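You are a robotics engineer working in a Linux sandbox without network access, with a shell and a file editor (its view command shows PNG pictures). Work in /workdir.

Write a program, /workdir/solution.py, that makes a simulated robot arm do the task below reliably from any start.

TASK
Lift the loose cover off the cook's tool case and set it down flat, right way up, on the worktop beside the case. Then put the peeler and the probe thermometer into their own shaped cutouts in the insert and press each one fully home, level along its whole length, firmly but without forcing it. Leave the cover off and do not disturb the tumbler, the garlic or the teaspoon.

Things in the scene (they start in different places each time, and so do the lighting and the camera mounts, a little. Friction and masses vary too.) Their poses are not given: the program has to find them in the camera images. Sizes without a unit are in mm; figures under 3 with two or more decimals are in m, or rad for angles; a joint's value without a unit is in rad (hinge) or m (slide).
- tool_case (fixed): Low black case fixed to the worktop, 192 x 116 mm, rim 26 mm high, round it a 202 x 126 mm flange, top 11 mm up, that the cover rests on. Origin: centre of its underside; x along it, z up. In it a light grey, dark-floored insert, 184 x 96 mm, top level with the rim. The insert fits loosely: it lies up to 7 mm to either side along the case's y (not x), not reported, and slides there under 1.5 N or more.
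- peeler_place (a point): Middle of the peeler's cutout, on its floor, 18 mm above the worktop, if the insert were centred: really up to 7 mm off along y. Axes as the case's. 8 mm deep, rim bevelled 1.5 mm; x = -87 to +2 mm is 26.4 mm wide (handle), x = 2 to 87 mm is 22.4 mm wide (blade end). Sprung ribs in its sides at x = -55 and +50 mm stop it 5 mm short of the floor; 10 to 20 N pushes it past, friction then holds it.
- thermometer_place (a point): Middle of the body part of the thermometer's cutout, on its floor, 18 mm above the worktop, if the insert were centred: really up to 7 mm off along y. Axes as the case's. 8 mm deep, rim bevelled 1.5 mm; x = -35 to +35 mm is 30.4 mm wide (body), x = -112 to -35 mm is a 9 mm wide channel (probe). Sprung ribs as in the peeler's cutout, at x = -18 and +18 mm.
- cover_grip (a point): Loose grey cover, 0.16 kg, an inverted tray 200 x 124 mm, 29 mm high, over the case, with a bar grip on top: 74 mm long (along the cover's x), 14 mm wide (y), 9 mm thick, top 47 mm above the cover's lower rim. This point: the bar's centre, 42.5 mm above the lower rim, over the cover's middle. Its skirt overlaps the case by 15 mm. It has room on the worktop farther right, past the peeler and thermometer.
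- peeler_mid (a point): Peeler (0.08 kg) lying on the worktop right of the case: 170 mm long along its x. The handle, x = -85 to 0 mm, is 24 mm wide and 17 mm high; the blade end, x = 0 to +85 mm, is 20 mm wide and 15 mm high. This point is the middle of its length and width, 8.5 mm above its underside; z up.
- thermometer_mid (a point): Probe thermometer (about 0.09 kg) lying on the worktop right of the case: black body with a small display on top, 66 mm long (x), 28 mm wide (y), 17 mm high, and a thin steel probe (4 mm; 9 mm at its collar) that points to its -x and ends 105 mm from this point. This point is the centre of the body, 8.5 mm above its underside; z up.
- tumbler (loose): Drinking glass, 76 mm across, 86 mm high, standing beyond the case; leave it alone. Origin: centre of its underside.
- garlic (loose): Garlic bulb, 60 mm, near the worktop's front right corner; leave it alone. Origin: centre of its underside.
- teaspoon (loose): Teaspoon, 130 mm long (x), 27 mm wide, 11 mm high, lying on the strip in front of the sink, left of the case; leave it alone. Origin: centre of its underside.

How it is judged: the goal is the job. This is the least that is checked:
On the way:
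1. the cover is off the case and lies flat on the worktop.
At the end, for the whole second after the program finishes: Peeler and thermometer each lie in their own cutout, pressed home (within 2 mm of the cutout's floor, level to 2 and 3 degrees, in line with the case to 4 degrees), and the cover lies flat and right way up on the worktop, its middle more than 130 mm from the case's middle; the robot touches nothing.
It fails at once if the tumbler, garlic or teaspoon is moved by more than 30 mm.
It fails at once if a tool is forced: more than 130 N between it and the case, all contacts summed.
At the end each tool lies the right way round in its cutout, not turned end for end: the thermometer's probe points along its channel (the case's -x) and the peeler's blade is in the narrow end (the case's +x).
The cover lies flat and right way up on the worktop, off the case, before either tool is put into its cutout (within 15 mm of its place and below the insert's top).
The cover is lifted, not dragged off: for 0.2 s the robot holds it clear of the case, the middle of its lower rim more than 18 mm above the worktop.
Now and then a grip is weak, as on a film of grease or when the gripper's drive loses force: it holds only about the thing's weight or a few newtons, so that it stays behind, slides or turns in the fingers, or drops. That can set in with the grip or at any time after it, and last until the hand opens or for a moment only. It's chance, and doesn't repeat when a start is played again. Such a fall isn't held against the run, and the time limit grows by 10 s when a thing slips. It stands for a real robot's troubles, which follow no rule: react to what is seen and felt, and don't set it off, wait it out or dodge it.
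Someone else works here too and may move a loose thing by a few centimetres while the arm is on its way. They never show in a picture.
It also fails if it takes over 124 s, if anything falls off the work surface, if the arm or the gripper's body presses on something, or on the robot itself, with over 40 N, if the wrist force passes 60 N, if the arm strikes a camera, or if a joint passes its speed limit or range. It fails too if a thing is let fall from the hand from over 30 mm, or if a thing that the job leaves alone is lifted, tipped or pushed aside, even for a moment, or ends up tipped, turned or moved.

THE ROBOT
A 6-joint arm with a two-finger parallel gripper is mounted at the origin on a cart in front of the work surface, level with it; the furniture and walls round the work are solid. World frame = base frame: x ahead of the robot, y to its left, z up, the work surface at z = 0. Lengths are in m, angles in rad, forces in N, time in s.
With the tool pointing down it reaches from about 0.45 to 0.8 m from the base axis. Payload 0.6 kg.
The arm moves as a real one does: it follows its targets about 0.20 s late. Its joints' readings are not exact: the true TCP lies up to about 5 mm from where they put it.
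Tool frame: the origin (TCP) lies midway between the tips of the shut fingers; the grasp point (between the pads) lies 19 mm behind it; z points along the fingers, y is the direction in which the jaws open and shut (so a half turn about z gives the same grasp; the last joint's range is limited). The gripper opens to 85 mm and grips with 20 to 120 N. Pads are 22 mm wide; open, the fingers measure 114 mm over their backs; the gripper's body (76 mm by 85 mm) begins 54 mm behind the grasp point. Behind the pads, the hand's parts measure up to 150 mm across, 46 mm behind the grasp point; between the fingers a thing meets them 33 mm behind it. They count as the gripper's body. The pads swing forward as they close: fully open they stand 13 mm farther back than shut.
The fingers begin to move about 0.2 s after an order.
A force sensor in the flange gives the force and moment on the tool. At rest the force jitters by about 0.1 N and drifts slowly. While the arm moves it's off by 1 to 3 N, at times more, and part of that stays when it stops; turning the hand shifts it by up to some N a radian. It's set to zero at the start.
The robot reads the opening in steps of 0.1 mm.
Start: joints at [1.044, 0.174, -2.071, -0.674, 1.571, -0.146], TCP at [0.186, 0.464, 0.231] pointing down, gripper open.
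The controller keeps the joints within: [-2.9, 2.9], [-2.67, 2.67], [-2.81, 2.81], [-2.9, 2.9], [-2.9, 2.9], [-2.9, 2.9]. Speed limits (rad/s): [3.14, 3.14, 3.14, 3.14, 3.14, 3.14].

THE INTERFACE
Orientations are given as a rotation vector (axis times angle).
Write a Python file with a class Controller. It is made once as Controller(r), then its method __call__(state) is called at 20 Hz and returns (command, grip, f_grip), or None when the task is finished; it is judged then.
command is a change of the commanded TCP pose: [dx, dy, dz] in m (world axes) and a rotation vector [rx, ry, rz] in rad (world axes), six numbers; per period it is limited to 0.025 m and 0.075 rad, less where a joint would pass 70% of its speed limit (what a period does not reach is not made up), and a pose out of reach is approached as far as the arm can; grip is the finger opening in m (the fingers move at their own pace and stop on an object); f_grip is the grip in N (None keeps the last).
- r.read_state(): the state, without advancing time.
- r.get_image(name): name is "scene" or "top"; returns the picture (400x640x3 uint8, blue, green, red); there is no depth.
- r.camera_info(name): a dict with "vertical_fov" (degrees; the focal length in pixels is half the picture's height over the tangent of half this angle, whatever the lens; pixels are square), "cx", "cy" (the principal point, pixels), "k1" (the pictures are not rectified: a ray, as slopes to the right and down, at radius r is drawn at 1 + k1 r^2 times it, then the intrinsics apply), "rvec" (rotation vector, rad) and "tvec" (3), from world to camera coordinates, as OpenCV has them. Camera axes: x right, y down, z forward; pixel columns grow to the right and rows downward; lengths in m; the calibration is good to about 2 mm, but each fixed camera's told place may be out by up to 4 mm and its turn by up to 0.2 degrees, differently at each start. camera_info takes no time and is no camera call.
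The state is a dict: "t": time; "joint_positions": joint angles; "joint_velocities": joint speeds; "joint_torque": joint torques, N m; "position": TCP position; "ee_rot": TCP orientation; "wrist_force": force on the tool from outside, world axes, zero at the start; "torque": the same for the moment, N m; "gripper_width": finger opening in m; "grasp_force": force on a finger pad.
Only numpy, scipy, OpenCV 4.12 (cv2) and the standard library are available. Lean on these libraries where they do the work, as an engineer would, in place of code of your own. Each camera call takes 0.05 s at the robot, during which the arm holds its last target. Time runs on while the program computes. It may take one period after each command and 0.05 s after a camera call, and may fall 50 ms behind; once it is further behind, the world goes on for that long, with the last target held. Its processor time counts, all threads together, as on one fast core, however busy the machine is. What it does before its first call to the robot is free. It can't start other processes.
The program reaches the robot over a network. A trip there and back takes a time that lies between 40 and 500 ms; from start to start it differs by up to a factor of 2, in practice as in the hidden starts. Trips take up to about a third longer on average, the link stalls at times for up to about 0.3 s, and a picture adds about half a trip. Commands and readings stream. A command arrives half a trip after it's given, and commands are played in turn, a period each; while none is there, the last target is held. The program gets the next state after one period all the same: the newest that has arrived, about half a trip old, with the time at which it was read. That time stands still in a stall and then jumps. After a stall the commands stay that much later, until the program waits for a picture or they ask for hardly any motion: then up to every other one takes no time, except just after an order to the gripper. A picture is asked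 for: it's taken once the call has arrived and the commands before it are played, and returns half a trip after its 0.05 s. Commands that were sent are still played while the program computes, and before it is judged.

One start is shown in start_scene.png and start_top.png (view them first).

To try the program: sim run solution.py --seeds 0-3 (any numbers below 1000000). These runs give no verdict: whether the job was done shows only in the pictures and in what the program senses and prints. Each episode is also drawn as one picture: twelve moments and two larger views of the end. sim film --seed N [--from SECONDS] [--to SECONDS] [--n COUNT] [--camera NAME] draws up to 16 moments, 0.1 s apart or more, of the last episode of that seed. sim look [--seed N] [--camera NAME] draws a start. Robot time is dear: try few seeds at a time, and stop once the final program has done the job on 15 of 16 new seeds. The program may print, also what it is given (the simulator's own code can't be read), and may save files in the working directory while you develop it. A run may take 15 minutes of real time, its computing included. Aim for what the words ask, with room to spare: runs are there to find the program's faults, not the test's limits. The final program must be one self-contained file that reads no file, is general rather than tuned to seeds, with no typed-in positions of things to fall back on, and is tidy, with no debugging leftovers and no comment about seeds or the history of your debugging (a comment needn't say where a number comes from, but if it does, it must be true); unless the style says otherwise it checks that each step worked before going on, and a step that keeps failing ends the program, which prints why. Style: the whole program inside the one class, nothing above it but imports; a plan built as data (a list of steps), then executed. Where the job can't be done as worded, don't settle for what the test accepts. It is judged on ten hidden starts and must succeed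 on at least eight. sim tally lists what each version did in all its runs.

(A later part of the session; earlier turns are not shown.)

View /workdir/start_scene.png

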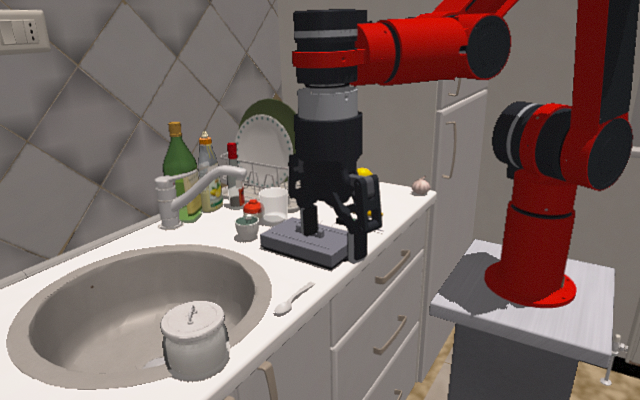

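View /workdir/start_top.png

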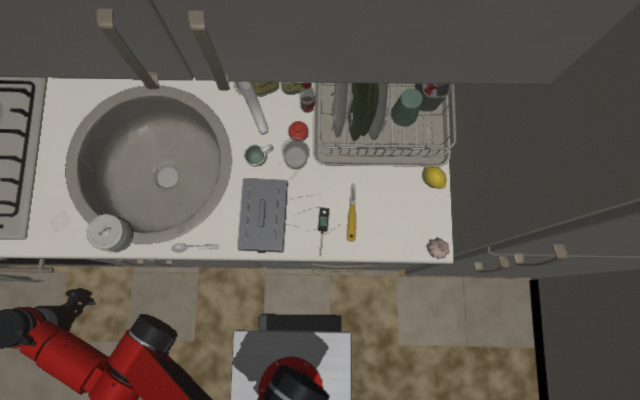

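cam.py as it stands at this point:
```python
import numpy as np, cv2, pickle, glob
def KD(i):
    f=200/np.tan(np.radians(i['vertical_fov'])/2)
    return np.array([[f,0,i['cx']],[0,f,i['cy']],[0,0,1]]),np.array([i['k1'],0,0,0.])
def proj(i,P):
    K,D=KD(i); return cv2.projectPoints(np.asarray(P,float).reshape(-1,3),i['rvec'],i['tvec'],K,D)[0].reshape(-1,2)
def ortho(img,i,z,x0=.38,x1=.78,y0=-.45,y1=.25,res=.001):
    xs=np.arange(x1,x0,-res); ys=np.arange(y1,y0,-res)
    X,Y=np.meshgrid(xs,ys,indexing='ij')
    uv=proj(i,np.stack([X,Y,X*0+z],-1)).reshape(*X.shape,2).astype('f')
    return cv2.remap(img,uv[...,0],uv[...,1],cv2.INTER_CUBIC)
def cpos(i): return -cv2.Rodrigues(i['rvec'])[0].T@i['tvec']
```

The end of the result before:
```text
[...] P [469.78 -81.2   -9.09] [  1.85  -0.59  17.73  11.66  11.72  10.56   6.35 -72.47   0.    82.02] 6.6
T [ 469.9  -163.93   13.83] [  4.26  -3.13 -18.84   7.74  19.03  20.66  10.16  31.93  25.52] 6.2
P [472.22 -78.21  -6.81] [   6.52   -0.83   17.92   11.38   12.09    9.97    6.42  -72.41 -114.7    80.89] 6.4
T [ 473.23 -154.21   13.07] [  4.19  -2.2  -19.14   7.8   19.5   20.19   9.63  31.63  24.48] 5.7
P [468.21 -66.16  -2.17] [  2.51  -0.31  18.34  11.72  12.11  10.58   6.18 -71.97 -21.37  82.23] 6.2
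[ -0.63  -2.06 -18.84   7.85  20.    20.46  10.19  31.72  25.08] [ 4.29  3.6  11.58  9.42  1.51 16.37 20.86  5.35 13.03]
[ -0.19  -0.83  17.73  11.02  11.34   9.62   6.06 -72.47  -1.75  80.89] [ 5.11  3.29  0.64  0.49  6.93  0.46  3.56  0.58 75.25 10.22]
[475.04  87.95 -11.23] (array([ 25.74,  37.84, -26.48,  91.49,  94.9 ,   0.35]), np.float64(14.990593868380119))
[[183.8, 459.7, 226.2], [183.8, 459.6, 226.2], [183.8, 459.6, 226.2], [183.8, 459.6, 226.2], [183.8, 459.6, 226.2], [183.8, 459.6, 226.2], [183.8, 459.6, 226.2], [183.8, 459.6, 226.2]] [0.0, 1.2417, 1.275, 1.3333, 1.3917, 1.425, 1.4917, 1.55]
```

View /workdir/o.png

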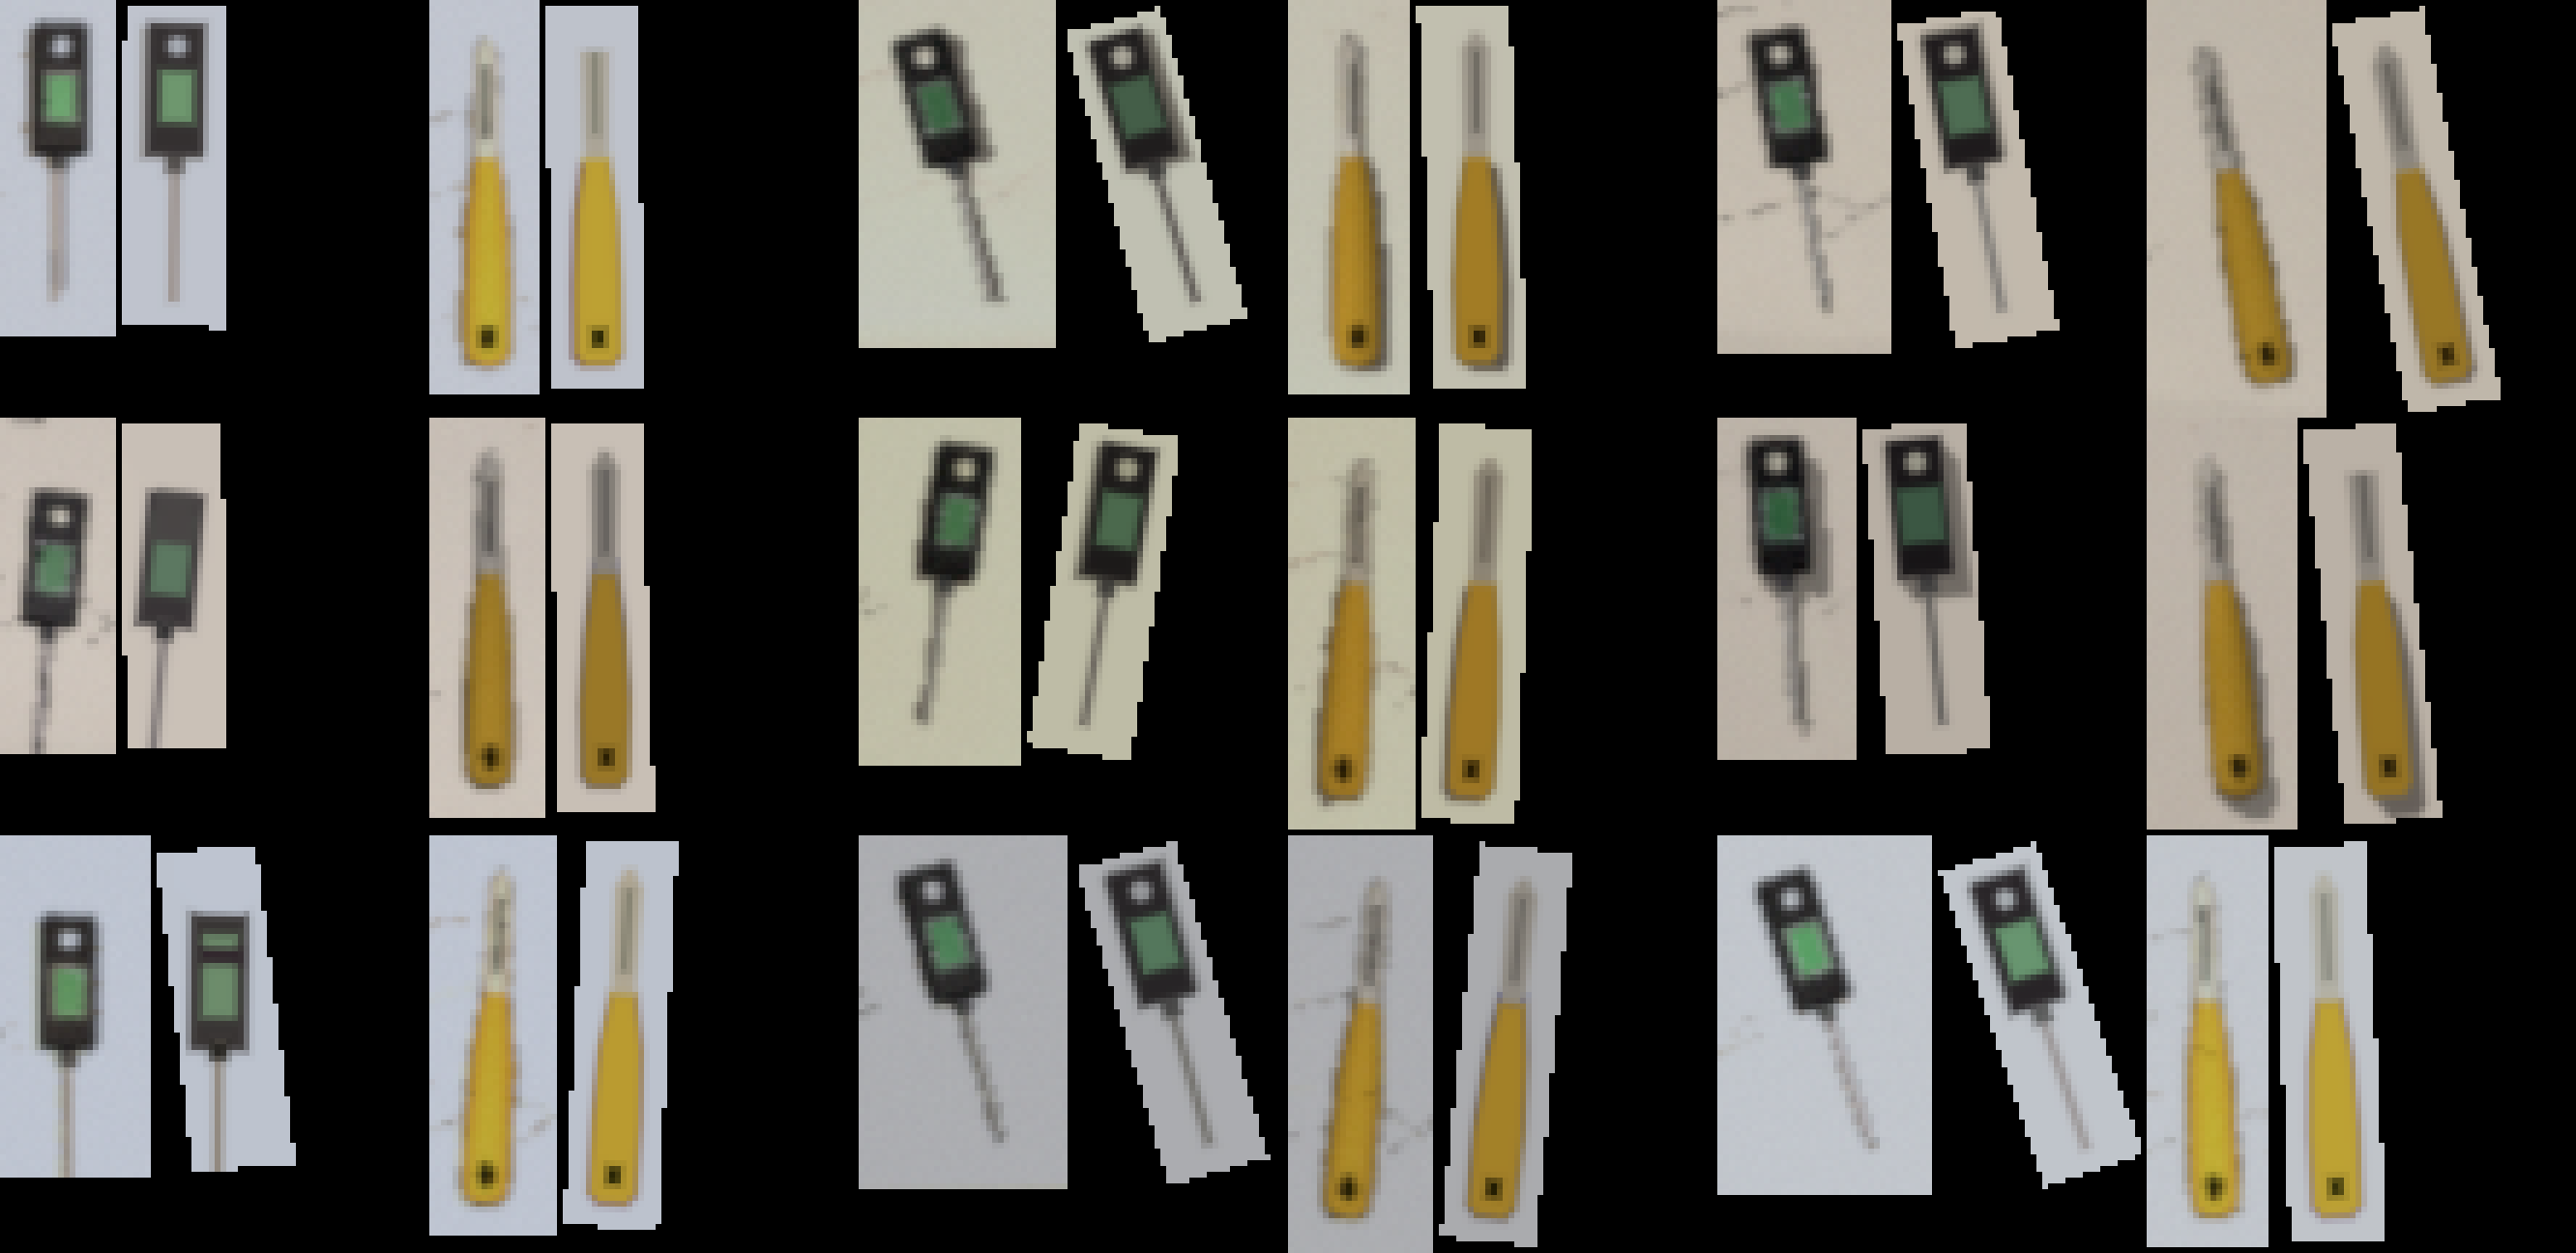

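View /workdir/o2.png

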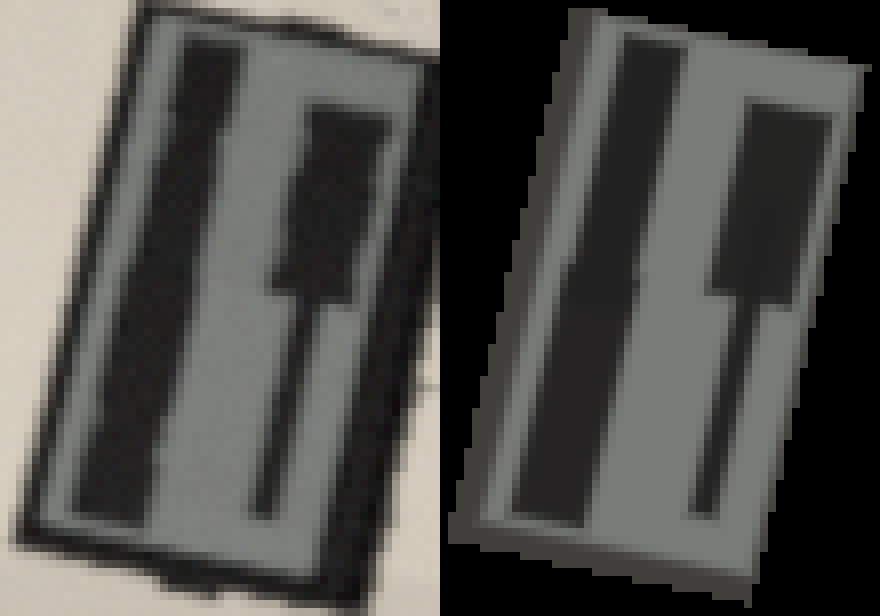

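```bash
cd /workdir; cat > solution.py <<'E'
from collections import deque, namedtuple

import cv2
import numpy as np
from scipy.optimize import least_squares
from scipy.spatial.transform import Rotation
from scipy.special import expit


class Controller:
    """Takes the cover off the tool case and presses both tools into their cutouts.

    Things are found by fitting painted shapes to the top camera's picture. Camera and
    arm disagree by some millimetres; that offset is measured by touch at each grasp.
    A pose is (x, y, yaw) as the top camera sees it. Outlines are in mm, all else in SI.
    Whatever takes time is a generator that yields one command per period.
    """

    class Setback(Exception):
        """A step did not work. The hand holds nothing up, so the job can start again."""

    Job = namedtuple("Job", "name steps args")
    Tool = namedtuple("Tool", "name width height grip_x presses cutout colour window parts")

    PERIOD = 0.05
    TRIES = 4
    PARK = (0.34, -0.29, 0.11)                  # the arm hides nothing from here
    WORK_AREA = ((0.32, 0.66), (-0.47, 0.27))   # x and y range searched in the pictures
    CELL = 0.002                                # grid of the rectified pictures

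    CASE_TOP, CUTOUT_FLOOR, FLANGE_TOP = 0.026, 0.018, 0.011
    COVER_HEIGHT, BAR_HEIGHT, BAR_WIDTH = 0.029, 0.018, 0.014
    BAR_TIP_GAP = 0.003         # fingertips above the cover's top when holding its bar
    TOOL_TIP_GAP = 0.009        # fingertips above a held tool's underside
    CARRY_HEIGHT = 0.046        # a carried tool's underside above the worktop

    GRIP_FORCE, TOUCH_FORCE, PRESS_FORCE = 60.0, 5.0, 27.0
    LEAD = 0.0035               # the arm yields about 1 mm per 8 N, so this caps the force

    def __init__(self, r):
        self.robot = r
        self.cameras = {name: self._camera(r.camera_info(name)) for name in ("top", "scene")}
        self.tools = self._describe_tools()

        self.state = None
        self.recent = deque(maxlen=6)
        self.target = self.target_rot = None
        self.opening = 0.085

        self.offset = np.zeros(2)               # arm xy minus camera xy
        self.offset_cov = np.eye(2) * 0.005 ** 2
        self.worktop_z = 0.0                    # the worktop's height as the arm reads it

        self.pictures = {}
        self.case = self.insert = self.cover = self.obstacles = None
        self.seen = {}                          # tool name: pose
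        self.held_x = None                      # where along the held tool the fingers are
        self.stuck = set()                      # tools that did not go home where they lie

        cover_steps = [self._grasp_cover, self._set_cover_down, self._check_cover]
        tool_steps = [self._pick_tool, self._insert_tool, self._press_tool, self._check_tool]
        plan = [self.Job("survey the worktop", [self._survey], ()),
                self.Job("take the cover off", cover_steps, ())]
        plan += [self.Job(f"put the {tool.name} away", tool_steps, (tool,)) for tool in self.tools]
        plan += [self.Job("check the result", [self._check_all], ())]
        self.commands = self._execute(plan)

    def __call__(self, state):
        self.state = state
        if not self.recent or state["t"] > self.recent[-1]["t"]:
            self.recent.append(state)
        if self.target is None:
            self._take_pose_as_target()
        command = next(self.commands, None)
        return None if command is None else (command, self.opening, self.GRIP_FORCE)

    def _execute(self, plan):
        for job in plan:
            for attempt in range(1, self.TRIES + 1):
                try:
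                    if attempt > 1:
                        yield from self._look()
                    for step in job.steps:
                        yield from step(*job.args)
                    break
                except self.Setback as why:
                    print(f"{self.state['t']:.1f} s: try {attempt} to {job.name} failed: {why}")
                    yield from self._withdraw()
            else:
                print(f"Stopping: could not {job.name} in {self.TRIES} tries.")
                return
        print("Done: the cover is off and both tools are home.")

    # ------------------------------------------------------------------ steps: the cover

    def _survey(self):
        """Find the covered case and what stands round it."""
        yield from self._wait(self.PERIOD)
        self._take_pictures("top")
        self.case = self.cover = self._find_cover()
        self.obstacles = self._find_obstacles()
        self._find_tools()

    def _grasp_cover(self):
        """Feel for the cover's top on both sides of the bar, then take the bar."""
        if self._cover_is_clear():
            return
        on_case = self._cover_is_on_case()
        self.opening = 0.048
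        top = self.worktop_z + self.FLANGE_TOP + self.COVER_HEIGHT
        slack = 0.007 if on_case else 0.018
        yield from self._hover(self.cover, top + self.BAR_HEIGHT + slack)
        if not (yield from self._lower(top - 0.018, self.TOUCH_FORCE)):
            raise self.Setback("the fingers did not meet the cover")
        felt = self.state["position"][2] + self._tip_retreat(self.opening)
        if on_case:
            if abs(felt - top) > 0.009:
                raise self.Setback("the fingers did not come down beside the cover's bar")
            self.worktop_z += felt - top
        yield from self._move_z(felt + self.BAR_TIP_GAP)
        yield from self._settle()
        yield from self._close_on(self.cover, self.BAR_WIDTH, "cover's bar")
        self.held_x = self._hand_in(self.cover)[0]

    def _set_cover_down(self):
        """Lift the cover clear, carry it to the freest place and lower it until it rests."""
        if self.held_x is None:
            return
        yield from self._move_z(self.target[2] + 0.032, speed=0.05)
        yield from self._settle(0.003)
        self._require_held(self.BAR_WIDTH, "cover")
        self._take_pictures("top")
        self._find_tools(keep_hidden=True)
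        spot = self._along(self._find_free_spot(), self.held_x)
        yield from self._carry(spot, self.target[2], self.BAR_WIDTH, "cover")
        rest = self.worktop_z + self.COVER_HEIGHT + self.BAR_TIP_GAP
        yield from self._move_z(rest + 0.020, speed=0.06)
        yield from self._settle(0.002)
        self._require_held(self.BAR_WIDTH, "cover")
        landed = yield from self._lower(rest - 0.005, self.TOUCH_FORCE)
        yield from self._move_z(self.state["position"][2])
        yield from self._release(0.04)
        if not landed:
            raise self.Setback("the cover was not felt to land")

    def _check_cover(self):
        yield from self._look()
        if not self._cover_is_clear():
            raise self.Setback("the cover does not lie clear of everything else")

    def _cover_is_on_case(self):
        return np.linalg.norm(self.cover[:2] - self.case[:2]) < 0.006

    def _cover_is_clear(self):
        """True if the cover is beside the case with only worktop under it."""
        footprint = self._paint([(self.cover, self._box(-100, 100, 124))])
        return len(self.seen) == len(self.tools) and not (footprint & self._occupied(20)).any()

    # ------------------------------------------------------------------ steps: the tools

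    def _pick_tool(self, tool):
        """Grasp the tool by its upper half, unless it already lies in its cutout."""
        if tool.name not in self.seen:
            raise self.Setback(f"the {tool.name} is not to be seen")
        if self._in_cutout(tool) and tool.name not in self.stuck:
            return
        pose = self.seen[tool.name]
        grip = self._along(pose, tool.grip_x)
        on_case = self._is_over_case(pose, tool)
        base = self.worktop_z + (self.CASE_TOP if on_case else 0.0)
        self.opening = 0.0 if on_case else tool.width + 0.018
        yield from self._hover(grip, base + tool.height + 0.022)

        before = self._side_view_spot(tool, pose)
        self._take_pictures("scene")
        after = self._side_view_spot(tool, pose)
        if before is not None and (after is None or np.linalg.norm(after - before) > 2.0):
            raise self.Setback(f"the {tool.name} has been moved")

        if on_case:
            base = yield from self._feel_underside(tool)
        yield from self._move_z(base + tool.height + 0.004, speed=0.06)
        yield from self._settle(0.002)
        if (yield from self._lower(base + self.TOOL_TIP_GAP, self.TOUCH_FORCE)):
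            raise self.Setback(f"a finger met something beside the {tool.name}")
        yield from self._close_on(pose, tool.width, tool.name)
        self.held_x = self._hand_in(pose)[0]
        self.stuck.discard(tool.name)

    def _feel_underside(self, tool):
        """Touch the top of a tool that lies on the case, then open the fingers over it."""
        if not (yield from self._lower(self.worktop_z + tool.height - 0.003, self.TOUCH_FORCE)):
            raise self.Setback(f"the fingers did not meet the {tool.name}")
        top = self.state["position"][2]
        yield from self._move_z(top + 0.004)
        yield from self._set_opening(tool.width + 0.012)
        return top - tool.height

    def _insert_tool(self, tool):
        """Carry the tool over its cutout, push it in and let go."""
        if self.held_x is None:
            return
        gap = self.worktop_z + self.TOOL_TIP_GAP
        height = max(gap + self.CARRY_HEIGHT, self.target[2] + 0.015)
        yield from self._move_z(height, speed=0.08)
        place = self._along(self._cutout(tool), self.held_x)
        yield from self._carry(place, height, tool.width, tool.name)
        yield from self._move_z(gap + self.CASE_TOP + 0.008, speed=0.05)
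        yield from self._settle()
        self._require_held(tool.width, tool.name)
        yield from self._lower(gap + self.CUTOUT_FLOOR - 0.004, self.PRESS_FORCE)
        z = self.state["position"][2]
        yield from self._move_z(z)
        yield from self._release(tool.width + 0.008)
        if z - gap > self.CUTOUT_FLOOR + 0.004:
            raise self.Setback(f"the {tool.name} stopped short of the cutout's floor")

    def _press_tool(self, tool):
        """Press on the tool over each pair of ribs, and feel that it is down on the floor."""
        for x, height in tool.presses:
            home = self.worktop_z + self.CUTOUT_FLOOR + height
            clear = self.worktop_z + self.CASE_TOP + tool.height + 0.002
            point = self._along(self._cutout(tool), x)
            if np.linalg.norm(self._hand_in(point)) < 0.12:
                yield from self._move_z(clear, speed=0.06)
                self.opening = 0.0
                yield from self._move(point, clear)
                yield from self._settle(0.002)
            else:
                self.opening = 0.0
                yield from self._hover(point, clear + 0.004)
            yield from self._lower(home - 0.004, self.PRESS_FORCE)
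            above = self.state["position"][2] - home
            if not -0.003 < above < 0.0018:
                self.stuck.add(tool.name)
                raise self.Setback(f"the {tool.name} is {above * 1000:+.1f} mm from home")

    def _check_tool(self, tool):
        yield from self._look()
        if not self._in_cutout(tool):
            raise self.Setback(f"the {tool.name} is not seen in its cutout")

    def _check_all(self):
        yield from self._settle(0.002)
        for tool in self.tools:
            if not self._in_cutout(tool):
                raise self.Setback(f"the {tool.name} is no longer in its cutout")
        if not self._cover_is_clear():
            raise self.Setback("the cover no longer lies clear")

    def _cutout(self, tool):
        return np.append(self._to_world(self.insert, tool.cutout), self.insert[2])

    def _in_cutout(self, tool):
        if tool.name not in self.seen:
            return False
        pose, cutout = self.seen[tool.name], self._cutout(tool)
        dx, dy = np.abs(self._to_local(cutout, pose[:2]))
        return dx < 0.004 and dy < 0.0025 and abs(self._wrap(pose[2] - cutout[2])) < 0.06

    def _is_over_case(self, pose, tool):
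        body = self._paint([(pose, tool.parts[0][0])])
        return (body & self._paint([(self.case, self._box(-96, 96, 116))])).any()

    # ------------------------------------------------------------------ the gripper

    @staticmethod
    def _tip_retreat(opening):
        """How far the fingertips stand behind the TCP; they swing on an arc."""
        radius = 0.076
        return radius - np.sqrt(radius ** 2 - (opening / 2) ** 2)

    def _set_opening(self, opening):
        self.opening = opening
        for _ in range(40):
            if abs(self.state["gripper_width"] - opening) < 0.002:
                return
            yield np.zeros(6)

    def _release(self, opening):
        self.held_x = None
        yield from self._set_opening(opening)

    def _close_on(self, pose, width, name):
        """Close slowly; the opening at first touch tells how far off centre the thing is."""
        axis = np.array([np.cos(pose[2]), np.sin(pose[2]), 0.0])
        across = np.array([-axis[1], axis[0]])
        hand = self.state["position"][:2]
        free = deque(self.recent, maxlen=6)
        touching = []
        for _ in range(70):
            if self.state["grasp_force"] > 0.04 or touching:
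                touching.append(self.state)
                if len(touching) == 5:
                    break
            else:
                free.append(self.state)
                self.opening = max(self.opening - 0.001, width - 0.006)
            yield np.zeros(6)
        if not touching:
            raise self.Setback(f"the fingers closed without meeting the {name}")

        # The finger that touches first twists the wrist about the thing's long axis.
        last_free, first_touch = free[-1]["gripper_width"], touching[0]["gripper_width"]
        one_sided = [s for s in touching if s["gripper_width"] > width] or touching[:1]
        twist = (np.mean([s["torque"] for s in one_sided], axis=0)
                 - np.mean([s["torque"] for s in free], axis=0)) @ axis
        miss = np.sign(twist) * max((last_free + first_touch) / 2 - width, 0.0) / 2
        spread = np.linalg.norm([0.0007, (last_free - first_touch) / 4,
                                 0.006 * np.linalg.norm(pose[:2] - self.case[:2])])
        if not self._learn_offset(across, (hand - pose[:2]) @ across + miss, spread):
            raise self.Setback(f"the {name} is not where it was seen")

        yield from self._glide(self.target + np.append(miss * across, 0.0), self.target_rot, 0.05)
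        self.opening = 0.0
        for _ in range(30):
            if self.state["grasp_force"] > 0.7 * self.GRIP_FORCE:
                break
            yield np.zeros(6)
        if not self._holds(width):
            raise self.Setback(f"the fingers did not close squarely on the {name}")

    def _learn_offset(self, direction, measured, spread):
        """Kalman update of the camera-to-arm offset; False if the value is implausible."""
        error = measured - direction @ self.offset
        variance = direction @ self.offset_cov @ direction + spread ** 2
        if abs(error) > 0.001 + 3.5 * np.sqrt(variance):
            return False
        gain = self.offset_cov @ direction / variance
        self.offset = self.offset + gain * error
        self.offset_cov = self.offset_cov - np.outer(gain, gain) * variance
        return True

    def _holds(self, width):
        return -0.0032 < self.state["gripper_width"] - width < 0.002

    def _require_held(self, width, name):
        if self.state["gripper_width"] < width / 2:
            raise self.Setback(f"the {name} slipped out of the fingers")

    # ------------------------------------------------------------------ the arm

    def _take_pose_as_target(self):
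        self.target = np.array(self.state["position"])
        self.target_rot = Rotation.from_rotvec(self.state["ee_rot"])

    def _hand_in(self, pose):
        """The hand's xy in the frame of a seen pose."""
        return self._to_local(pose, self.target[:2] - self.offset)

    def _wait(self, seconds):
        for _ in range(round(seconds / self.PERIOD)):
            yield np.zeros(6)

    def _glide(self, position, rotation, speed):
        """Straight move that eases in and out; speed is the mean speed."""
        shift = position - self.target
        turn = (rotation * self.target_rot.inv()).as_rotvec()
        distance = np.linalg.norm(shift)
        seconds = max(distance / speed, np.sqrt(6 * distance / 1.2), np.linalg.norm(turn) / 0.7)
        u = np.linspace(0.0, 1.0, int(seconds / self.PERIOD) + 2)
        for share in np.diff(u * u * (3 - 2 * u)):
            self.target = self.target + share * shift
            self.target_rot = Rotation.from_rotvec(share * turn) * self.target_rot
            yield share * np.concatenate([shift, turn])

    def _move(self, pose, z, speed=0.25):
        """Move to a seen pose, pointing down, with the jaws across its x axis."""
        now = self.target_rot.as_euler("ZYX")[0]
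        yaws = pose[2] + np.pi * np.arange(-2, 3)
        yaws = yaws[np.abs(yaws) < 2.2]
        rotation = Rotation.from_euler("xz", [np.pi, yaws[np.argmin(np.abs(yaws - now))]])
        yield from self._glide(np.append(pose[:2] + self.offset, z), rotation, speed)

    def _move_z(self, z, speed=0.15):
        yield from self._glide(np.append(self.target[:2], z), self.target_rot, speed)

    def _settle(self, tolerance=0.0007):
        """Wait for the arm to catch up. False if it comes to rest somewhere else."""
        for period in range(50):
            if np.linalg.norm(self.state["position"] - self.target) < tolerance:
                return True
            if period > 18 and np.ptp([s["position"] for s in self.recent], axis=0).max() < 1e-4:
                break
            yield np.zeros(6)
        return False

    def _hover(self, pose, z):
        """Travel high, then come down to z over the pose."""
        height = max(self.PARK[2], z)
        yield from self._move(pose, height)
        if self.insert is None and not (yield from self._settle()):
            self._take_pose_as_target()
        yield from self._move(pose, z, speed=0.12)
        if not (yield from self._settle(0.001)):
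            self._take_pose_as_target()
            yield from self._move(pose, z, speed=0.05)
            yield from self._settle(0.001)

    def _carry(self, pose, z, width, name):
        """Carry a held thing to the pose, turning it with the hand; stop if it is lost."""
        source = self.seen.get(name, self.cover)
        turn = self._wrap(pose[2] - source[2])
        if name not in self.seen:
            turn = self._wrap(2 * turn) / 2
        rotation = Rotation.from_rotvec([0.0, 0.0, turn]) * self.target_rot
        for command in self._glide(np.append(pose[:2] + self.offset, z), rotation, 0.17):
            yield command
            self._require_held(width, name)

    def _lower(self, z_end, force):
        """Creep down until the push reaches the force (True) or z_end is reached (False).

        The target never runs far ahead of the arm, so late readings cannot cause a hard push.
        """
        tare = np.mean([s["wrist_force"][2] for s in list(self.recent)[-3:]])
        lead = self.LEAD
        for _ in range(240):
            z = self.state["position"][2]
            pushes = [s["wrist_force"][2] - tare for s in list(self.recent)[-2:]]
            if min(pushes) > force:
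                return True
            if z < z_end + 0.0006:
                return False
            if self.TOUCH_FORCE < pushes[-1] < force and self.recent[-3]["position"][2] - z < 1e-4:
                lead = min(lead + 0.00006, 0.0055)
            step = np.clip(self.target[2] - max(z - lead, z_end), 0.0, 0.0005)
            self.target = self.target - [0.0, 0.0, step]
            yield np.array([0.0, 0.0, -step, 0.0, 0.0, 0.0])
        return True

    def _withdraw(self):
        """Let go of anything touched and rise to travel height."""
        self.held_x = None
        if self.state["grasp_force"] > 0.04 and self.state["gripper_width"] > 0.003:
            yield from self._set_opening(min(self.state["gripper_width"] + 0.012, 0.085))
        if self.target[2] < self.PARK[2]:
            yield from self._move_z(self.PARK[2])

    def _look(self):
        """Park the arm and find everything afresh."""
        if self.case is None:
            return
        yield from self._withdraw()
        yield from self._move(np.append(self.PARK[:2], 0.0), self.PARK[2])
        yield from self._wait(0.15)
        self._take_pictures("scene", "top")
        self.cover = self._find_cover()
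        self._find_tools()
        if np.linalg.norm(self.cover[:2] - self.case[:2]) > 0.17:
            self.insert = self._find_insert()

    # ------------------------------------------------------------------ geometry

    @staticmethod
    def _wrap(angle):
        return (angle + np.pi) % (2 * np.pi) - np.pi

    @staticmethod
    def _axes(yaw):
        return np.array([[np.cos(yaw), np.sin(yaw)], [-np.sin(yaw), np.cos(yaw)]])

    def _to_world(self, pose, outline):
        return pose[:2] + np.asarray(outline) / 1000 @ self._axes(pose[2])

    def _to_local(self, pose, point):
        return self._axes(pose[2]) @ (point - pose[:2])

    def _along(self, pose, x):
        return pose + np.append(x * self._axes(pose[2])[0], 0.0)

    @staticmethod
    def _box(x0, x1, width, y=0.0):
        return np.array([(x, y + side * width / 2) for x in (x0, x1) for side in (-1, 1)])

    @staticmethod
    def _mirrored(*points):
        return np.array([(x, side * y) for x, y in points for side in (-1, 1)], float)

    def _describe_tools(self):
        """Parts are (outline, bottom, top) as they look from above, the body first."""
        box, mirrored = self._box, self._mirrored
        handle = mirrored((-85, 7), (-80, 11), (-45, 11.4), (-10, 9.7), (17.7, 6))
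        peeler = self.Tool(
            "peeler", width=0.024, height=0.017, grip_x=-0.016,
            presses=((-0.055, 0.017), (0.050, 0.015)), cutout=(0.0, 26.0),
            colour=self._yellow, window=box(-97, 97, 46),
            parts=[(handle, 5, 13), (mirrored((18, 6), (72, 7), (82, 2)), 6, 10),
                   (box(30, 72, 4), 9, 9), (box(-76.5, -68.5, 6), 16, 16)])
        hole = mirrored((15.5, 2), (18.5, 5), (22.5, 5), (25.5, 2))
        thermometer = self.Tool(
            "thermometer", width=0.028, height=0.017, grip_x=-0.003,
            presses=((-0.018, 0.017), (0.018, 0.017)), cutout=(38.0, -26.0),
            colour=self._green, window=box(-115, 45, 50),
            parts=[(box(-31.8, 31.8, 25.2), 0, 16), (box(-105, -41, 4), 7, 10),
                   (box(-41, -33, 8), 5, 12), (box(-18.9, 7.9, 20), 17, 17), (hole, 17, 17)])
        return [peeler, thermometer]

    def _insert_parts(self):
        (_, py), (tx, ty) = (tool.cutout for tool in self.tools)
        box = self._box
        return [(box(-91.5, 91.5, 95), 26, 26),
                (box(-87, 87, 22.4, py), 22, 22), (box(-87, 2, 26.4, py), 22, 22),
                (box(tx - 112, tx, 9, ty), 22, 22), (box(tx - 35, tx + 35, 30.4, ty), 22, 22)]

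    # ------------------------------------------------------------------ pictures and maps

    @staticmethod
    def _camera(info):
        focal = 200 / np.tan(np.radians(info["vertical_fov"]) / 2)
        matrix = np.array([[focal, 0, info["cx"]], [0, focal, info["cy"]], [0, 0, 1]])
        return (np.asarray(info["rvec"], float), np.asarray(info["tvec"], float), matrix,
                np.array([info["k1"], 0.0, 0.0, 0.0]))

    def _take_pictures(self, *names):
        for name in names:
            self.pictures[name] = self.robot.get_image(name)

    def _project(self, xy, z, camera="top"):
        points = np.column_stack([xy, np.broadcast_to(z, len(xy))])
        return cv2.projectPoints(points, *self.cameras[camera])[0].reshape(-1, 2)

    def _map_shape(self):
        return tuple(round((high - low) / self.CELL) for low, high in self.WORK_AREA)

    def _cell_to_xy(self, cells):
        return np.array(self.WORK_AREA)[:, 0] + np.asarray(cells) * self.CELL

    def _rectify(self, z):
        """The top picture as a map of the plane at height z: rows along x, columns along y."""
        rows, columns = self._map_shape()
        coarse = np.mgrid[4.5:rows + 10:10, 4.5:columns + 10:10] - 10
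        coarse = np.mgrid[-5.5:rows + 10:10, -5.5:columns + 10:10]
        pixels = self._project(self._cell_to_xy(coarse.reshape(2, -1).T), z)
        lookup = cv2.resize(pixels.reshape(*coarse.shape[1:], 2).astype(np.float32), None,
                            fx=10, fy=10)[10:10 + rows, 10:10 + columns]
        return cv2.remap(self.pictures["top"], lookup, None, cv2.INTER_CUBIC)

    def _paint(self, shapes):
        """Map of the cells under the given (pose, outline) pairs."""
        mask = np.zeros(self._map_shape(), np.uint8)
        for pose, outline in shapes:
            cells = (self._to_world(pose, outline) - self._cell_to_xy([0, 0])) / self.CELL
            cv2.fillConvexPoly(mask, cv2.convexHull(np.rint(cells[:, ::-1]).astype(np.int32)), 1)
        return mask.astype(bool)

    def _stencil(self, outline, yaw, filled):
        """Filter kernel that averages over an outline's area, or along its point pairs."""
        kernel = np.zeros((125, 125), np.float32)
        cells = self._to_world(np.array([0.0, 0.0, yaw]), outline) / self.CELL + 62
        cells = np.rint(cells[:, ::-1]).astype(np.int32)
        if filled:
            cv2.fillConvexPoly(kernel, cv2.convexHull(cells), 1)
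        else:
            cv2.polylines(kernel, list(cells.reshape(-1, 2, 2)), False, 1)
        return kernel / kernel.sum()

    @staticmethod
    def _yellow(image):
        blue, green, red = np.moveaxis(image.astype(np.float32), -1, 0)
        return (np.minimum(red, green) - blue) / (red + 20) > 0.28

    @staticmethod
    def _green(image):
        blue, green, red = np.moveaxis(image.astype(np.float32), -1, 0)
        return (green - np.maximum(red, blue)) / (green + 20) > 0.12

    # ------------------------------------------------------------------ shape fitting

    def _depth_in(self, pixels, pose, part, base=0.0, camera="top", lean=(0.0, 0.0)):
        """How deep each pixel lies inside the picture of a convex part (negative: outside)."""
        outline, bottom, top = part
        xy = self._to_world(pose, outline)
        z = base + np.repeat([bottom, top], len(xy)) / 1000
        corners = self._project(np.vstack([xy, xy + lean]), z, camera)
        hull = corners[cv2.convexHull(corners.astype(np.float32), returnPoints=False)[:, 0]]
        edges = np.roll(hull, -1, axis=0) - hull
        inward = edges[:, ::-1] * [-1, 1] / (np.linalg.norm(edges, axis=1)[:, None] + 1e-12)
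        return (inward @ pixels.T - (hull * inward).sum(axis=1)[:, None]).min(axis=0)

    def _pixels_in(self, pose, part, base=0.0, camera="top"):
        xy = self._to_world(pose, part[0])
        corners = np.vstack([self._project(xy, base + z / 1000, camera) for z in part[1:]])
        mask = np.zeros(self.pictures[camera].shape[:2], np.uint8)
        cv2.fillConvexPoly(mask, cv2.convexHull(np.rint(corners).astype(np.int32)), 1)
        return np.argwhere(mask)[:, ::-1]

    def _fit(self, guesses, parts, pixels, base=0.0, shadow=None, backdrop=()):
        """Refine the best of the guessed poses so that the parts explain the pixels.

        Each part takes the flat colour that suits it best. The shadow is an outline swept
        over the worktop by an unknown amount; the backdrop holds (pose, part) pairs that stay.
        Returns the pose and the share of the pixels' variance left unexplained.
        """
        colours = self.pictures["top"][pixels[:, 1], pixels[:, 0]].astype(float)
        fixed = [self._depth_in(pixels, pose, part) for pose, part in backdrop]
        fixed = [depth for depth in fixed if depth.max() > 0]

        def misfit(pose, sweep):
            depths = list(fixed)
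            if shadow is not None:
                depths.append(self._depth_in(pixels, pose, (shadow, 0, 0), lean=sweep))
            depths += [self._depth_in(pixels, pose, part, base) for part in parts]
            shares, uncovered = [], np.ones(len(pixels))
            for depth in reversed(depths):
                shares.append(uncovered * expit(depth / 0.33))
                uncovered = uncovered - shares[-1]
            shares = np.array(shares + [uncovered])
            paints = np.linalg.solve(shares @ shares.T + 1e-3 * np.eye(len(shares)),
                                     shares @ colours)
            return (shares.T @ paints - colours).ravel()

        sweeps = [np.zeros(2)]
        start = min(guesses, key=lambda pose: np.abs(misfit(pose, sweeps[0])).sum())
        if shadow is not None:
            sweeps = [length * self._axes(angle)[0] for length in (0.004, 0.012)
                      for angle in np.arange(6) * np.pi / 3]
        sweep = min(sweeps, key=lambda sweep: np.abs(misfit(start, sweep)).sum())
        units = np.array([0.001, 0.001, 0.01])
        result = least_squares(
            lambda v: misfit(start + (v[:3] - 5) * units, sweep + (v[3:] - 5) * 0.001),
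            np.full(5, 5.0), loss="soft_l1", f_scale=10, ftol=1e-3, max_nfev=15)
        pose = start + (result.x[:3] - 5) * units
        return pose, np.mean(result.fun ** 2) / colours.var(axis=0).mean()

    # ------------------------------------------------------------------ finding things

    def _find_cover(self):
        """Search for a plain rectangle of the cover's size, then fit its outline."""
        image = np.log(self._rectify(0.035).astype(np.float32) + 15)
        image = cv2.GaussianBlur(image, (0, 0), 0.8)
        slope_x, slope_y = (cv2.Sobel(image, -1, *order, scale=1 / 8) for order in ((0, 1), (1, 0)))
        slope = np.linalg.norm(np.dstack([slope_x, slope_y]), axis=2)
        busy = slope / (slope + 0.1)
        xx, xy, yy = ((a * b).sum(axis=2) for a, b in
                      ((slope_x, slope_x), (slope_x, slope_y), (slope_y, slope_y)))
        ends = self._box(-100, 100, 120)
        sides = self._box(-98, 98, 124)[[0, 2, 1, 3]]

        def search(yaws):
            found = []
            for yaw in yaws:
                c, s = float(np.cos(yaw)), float(np.sin(yaw))
                along = np.sqrt(np.abs(c * c * xx + 2 * c * s * xy + s * s * yy))
                lead = along - np.sqrt(np.abs(xx + yy - along ** 2))
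                edge = lead / (np.abs(lead) + 0.05)
                layers = [(np.maximum(edge, 0), ends, False, 0.4),
                          (np.maximum(-edge, 0), sides, False, 0.6),
                          (busy, self._box(-88, 88, 100), True, -1.0)]
                score = sum(weight * cv2.filter2D(layer, -1, self._stencil(shape, yaw, filled),
                                                  borderType=cv2.BORDER_CONSTANT)
                            for layer, shape, filled, weight in layers)
                cell = np.unravel_index(score.argmax(), score.shape)
                found.append((score[cell], *self._cell_to_xy(cell), yaw))
            return max(found)

        best = search(np.radians(np.arange(-15, 16, 3)))
        if best[0] < 0.45:
            best = search(np.radians(np.arange(-90, 90, 3)))
        if best[0] < 0.25:
            raise self.Setback("the cover is not to be seen")
        guess = np.array(best[1:])

        on_case = self.case is None or np.linalg.norm(guess[:2] - self.case[:2]) < 0.008
        outline = self._box(-100, 100, 124)
        parts = [(outline, 0, 29), (outline, 29, 29)]
        if on_case:
            parts.insert(0, (self._box(-101, 101, 126), -11, 0))
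        base = self.FLANGE_TOP if on_case else 0.0
        pixels = self._pixels_in(guess, (self._box(-112, 112, 148), 0, 29), base)
        pixels = pixels[self._depth_in(pixels, guess, (self._box(-88, 88, 100), 29, 29), base) < 0]
        return self._fit([guess], parts, pixels, base, shadow=outline)[0]

    def _find_insert(self):
        """Fit the insert; once it is known, it can only have slid sideways."""
        known = self.case if self.insert is None else self.insert
        sideways = np.append(self._axes(known[2])[1], 0.0)
        guesses = [known + sideways * shift for shift in np.arange(-0.010, 0.011, 0.002)]
        pose = known
        for _ in range(2):
            pixels = self._pixels_in(pose, (self._box(-93.5, 93.5, 99), 26, 26))
            for tool in self.tools:
                if tool.name in self.seen:
                    body = (tool.window * [0.92, 0.7], 0, 17)
                    hidden = self._depth_in(pixels, self.seen[tool.name], body, self.CUTOUT_FLOOR)
                    pixels = pixels[hidden < 0]
            pose, unexplained = self._fit(guesses, self._insert_parts(), pixels)
            guesses = [pose]
        if unexplained > 0.6:
            raise self.Setback("the insert is not to be seen")
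        return pose if self.insert is None else known + sideways * (sideways @ (pose - known))

    def _find_tools(self, keep_hidden=False):
        image = self._rectify(0.015)
        for tool in self.tools:
            pose = self._find_tool(tool, image)
            if pose is not None:
                self.seen[tool.name] = pose
            elif not keep_hidden:
                self.seen.pop(tool.name, None)

    def _find_tool(self, tool, image):
        """Find the tool's coloured patch (handle or display), then fit its whole shape."""
        is_peeler = tool.name == "peeler"
        count, labels = cv2.connectedComponents(tool.colour(image).astype(np.uint8))
        fits = []
        for label in np.flatnonzero(np.bincount(labels.ravel(), minlength=count) > 30):
            points = self._cell_to_xy(np.argwhere(labels == label))
            variances, directions = np.linalg.eigh(np.cov(points.T))
            width, length = np.sqrt(12 * np.abs(variances))
            if width > 0.03 or not (0.07 < length < 0.13 if is_peeler else 0.012 < length < 0.036):
                continue
            yaw = np.arctan2(directions[1, 1], directions[0, 1])
            turns = np.array([0, np.pi]) if is_peeler else np.arange(60) * np.pi / 30
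            guesses = [self._along(np.append(points.mean(axis=0), yaw + turn),
                                   0.037 if is_peeler else 0.0055) for turn in turns]
            fits.append(self._fit_tool(tool, guesses))
        pose, unexplained = min(fits, key=lambda fit: fit[1], default=(None, 1.0))
        return pose if unexplained < 0.4 else None

    def _fit_tool(self, tool, guesses):
        backdrop = [(self.cover, (self._box(-100, 100, 124), 0, 29)),
                    (self.case, (self._box(-101, 101, 126), 0, 11))]
        if self.insert is not None:
            backdrop += [(self.insert, part) for part in self._insert_parts()]
        on_case = self._is_over_case(guesses[0], tool)
        base = self.CASE_TOP - 0.004 if on_case else 0.0
        parallax = self.cameras["top"]
        rotation = Rotation.from_rotvec(parallax[0])
        eye = -rotation.inv().apply(parallax[1])
        guesses = [g + np.append((eye[:2] - g[:2]) * base / eye[2], 0.0) for g in guesses]

        windows = np.vstack([self._to_world(g, tool.window) for g in guesses]) * 1000
        pixels = self._pixels_in(np.zeros(3), (windows, 8, 8), base)
        pose, _ = self._fit(guesses, tool.parts, pixels, base, None, backdrop)
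        pixels = self._pixels_in(pose, (tool.window, 8, 8), base)
        shadow = None if on_case else tool.parts[0][0]
        pose, unexplained = self._fit([pose], tool.parts, pixels, base, shadow, backdrop)
        return np.append(pose[:2], self._wrap(pose[2])), unexplained

    def _side_view_spot(self, tool, pose):
        """Centre of the tool's colour near the pose in the scene camera's picture, or None."""
        base = self.CASE_TOP if self._is_over_case(pose, tool) else 0.0
        pixels = self._pixels_in(pose, (tool.window, -5, 27), base, "scene")
        coloured = tool.colour(self.pictures["scene"][pixels[:, 1], pixels[:, 0]])
        return pixels[coloured].mean(axis=0) if coloured.sum() >= 4 else None

    def _find_obstacles(self):
        """Map of what is not bare worktop, less the cover and the tools, which may move."""
        image = cv2.medianBlur(self._rectify(0.02), 5).astype(np.float32)
        beside = self._paint([(self.case * [1, 1, 0], self._box(-80, 80, 300, -250))])
        worktop = np.median(image[beside], axis=0)
        self._find_tools()
        movable = [(self.cover, self._box(-105, 105, 190))]
        movable += [(self.seen[tool.name], tool.window * [1.1, 1.2])
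                    for tool in self.tools if tool.name in self.seen]
        obstacles = (np.abs(image / worktop - 1).max(axis=2) > 0.2) & ~self._paint(movable)
        obstacles[[0, -1]] = obstacles[:, [0, -1]] = True
        return obstacles

    def _occupied(self, finger_room):
        """Obstacles, the case and the tools, with room (mm) on each side of where they are gripped."""
        shapes = [(self.case, self._box(-101, 101, 126))]
        for tool in self.tools:
            if tool.name in self.seen:
                pose = self.seen[tool.name]
                shapes.append((pose, tool.window * [0.9, 0.5]))
                shapes.append((self._along(pose, tool.grip_x),
                               self._box(-18, 18, tool.width * 1000 + 2 * finger_room)))
        return self.obstacles | self._paint(shapes)

    def _find_free_spot(self):
        """The pose right of the case where the cover is farthest from everything."""
        occupied = self._occupied(25).astype(np.float32)
        spots = []
        for yaw in np.radians([0, -5, 5, -10, 10]):
            stencil = self._stencil(self._box(-100, 100, 124), yaw, True)
            overlap = cv2.filter2D(occupied, -1, stencil)
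            room = cv2.distanceTransform((overlap < 1e-4).astype(np.uint8), cv2.DIST_L2, 5)
            merit = room - 1000 * overlap
            cell = np.unravel_index(merit.argmax(), merit.shape)
            spots.append((merit[cell] - 5 * abs(yaw), *self._cell_to_xy(cell), yaw))
        return np.array(max(spots)[1:])
E
cat > off.py <<'E'
from cam import *
import time,sys
from solution import Controller
np.set_printoptions(precision=1,suppress=True,linewidth=200)
class R:
    def __init__(s,I):s.I=I
    def camera_info(s,n):return s.I[n]
U=[1e3,1e3,57.3]
if __name__=='__main__':
  ims=[]
  for f in sorted(glob.glob('d/p*.pkl')):
    d=pickle.load(open(f,'rb'));c=Controller(R({'top':d['top_i'],'scene':d['scene_i']}));c.pictures={'top':d['top']}
    t0=time.time();c.case=c.cover=c._find_cover();t1=time.time();c.obstacles=c._find_obstacles();t2=time.time();sp=c._find_free_spot();t3=time.time()
    print(c.cover*U,{k:v*U for k,v in c.seen.items()},sp*U,np.round([t1-t0,t2-t1,t3-t2],2).tolist())
    im=c._rectify(.02);o=c._occupied(25);im[o]=im[o]//2+np.array([0,0,100],'u1');m=c._paint([(sp,c._box(-100,100,124))]);im[m]=im[m]//2+np.array([100,0,0],'u1');ims.append(im[::-1,::-1])
  cv2.imwrite('o.png',cv2.resize(np.vstack([np.hstack(ims[k:k+3]) for k in range(0,12,3)]),None,fx=1.6,fy=1.6))
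E
OMP_NUM_THREADS=1 python3 off.py
```

View /workdir/o.png

```text
[473.9 110.   -5. ] {'peeler': array([485.7, -72. ,  -1.8]), 'thermometer': array([ 482.7, -156.2,   -3.4])} [ 460. -278.    0.] [0.17, 0.16, 0.02]
[464.8  84.8  -9.4] {'peeler': array([ 480.8, -166.3,   -2.1]), 'thermometer': array([478.4, -73.2,  15.1])} [ 464. -286.    0.] [0.16, 0.3, 0.02]
[473.5  82.1 -11.2] {'peeler': array([ 460.1, -160.2,   10.6]), 'thermometer': array([486.1, -68.6,  10.7])} [ 490. -282.    5.] [0.14, 0.16, 0.02]
[456.1  77.6   2.2] {'peeler': array([ 474.1, -163.2,   -1.5]), 'thermometer': array([458.2, -80.8,  -6.4])} [ 464. -284.    0.] [0.15, 0.16, 0.02]
[463.6 122.4  10.4] {'peeler': array([454.5, -65.2,  -4.9]), 'thermometer': array([ 475.6, -164. ,  -11.4])} [ 452. -280.    0.] [0.15, 0.15, 0.02]
[450.7  92.5 -10.8] {'peeler': array([ 459.4, -173.2,    4.7]), 'thermometer': array([467.8, -78.9,   6.3])} [ 456. -292.    0.] [0.15, 0.18, 0.02]
[478.3  81.6  -8. ] {'peeler': array([ 479.3, -156.3,    2.7]), 'thermometer': array([483.8, -66.7, -10.8])} [ 468. -276.    0.] [0.14, 0.17, 0.02]
[463.8 119.3   6.7] {'peeler': array([470.1, -81.4,  -9.1]), 'thermometer': array([ 460. , -159.2,   -6.9])} [ 460. -284.    0.] [0.14, 0.15, 0.02]
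[471.  114.9  -6.2] {'peeler': array([472.5, -78.4,  -6.8]), 'thermometer': array([ 469.8, -163.8,   13.9])} [ 490. -284.    5.] [0.14, 0.17, 0.02]
[468.7  86.2  -2.9] {'peeler': array([461.3, -85.9, -14.1]), 'thermometer': array([ 485.3, -160.3,  -13.1])} [ 488. -286.    5.] [0.16, 0.14, 0.02]
[482.8  85.1   6.1] {'peeler': array([ 486.9, -154.5,  -14.5]), 'thermometer': array([473.5, -73.7,  -5.4])} [ 470. -276.    0.] [0.15, 0.29, 0.02]
[473.4  95.2  -9.9] {'peeler': array([468.6, -66.2,  -2.2]), 'thermometer': array([ 473.1, -154.2,   13.1])} [ 476. -282.    5.] [0.15, 0.15, 0.02]
```

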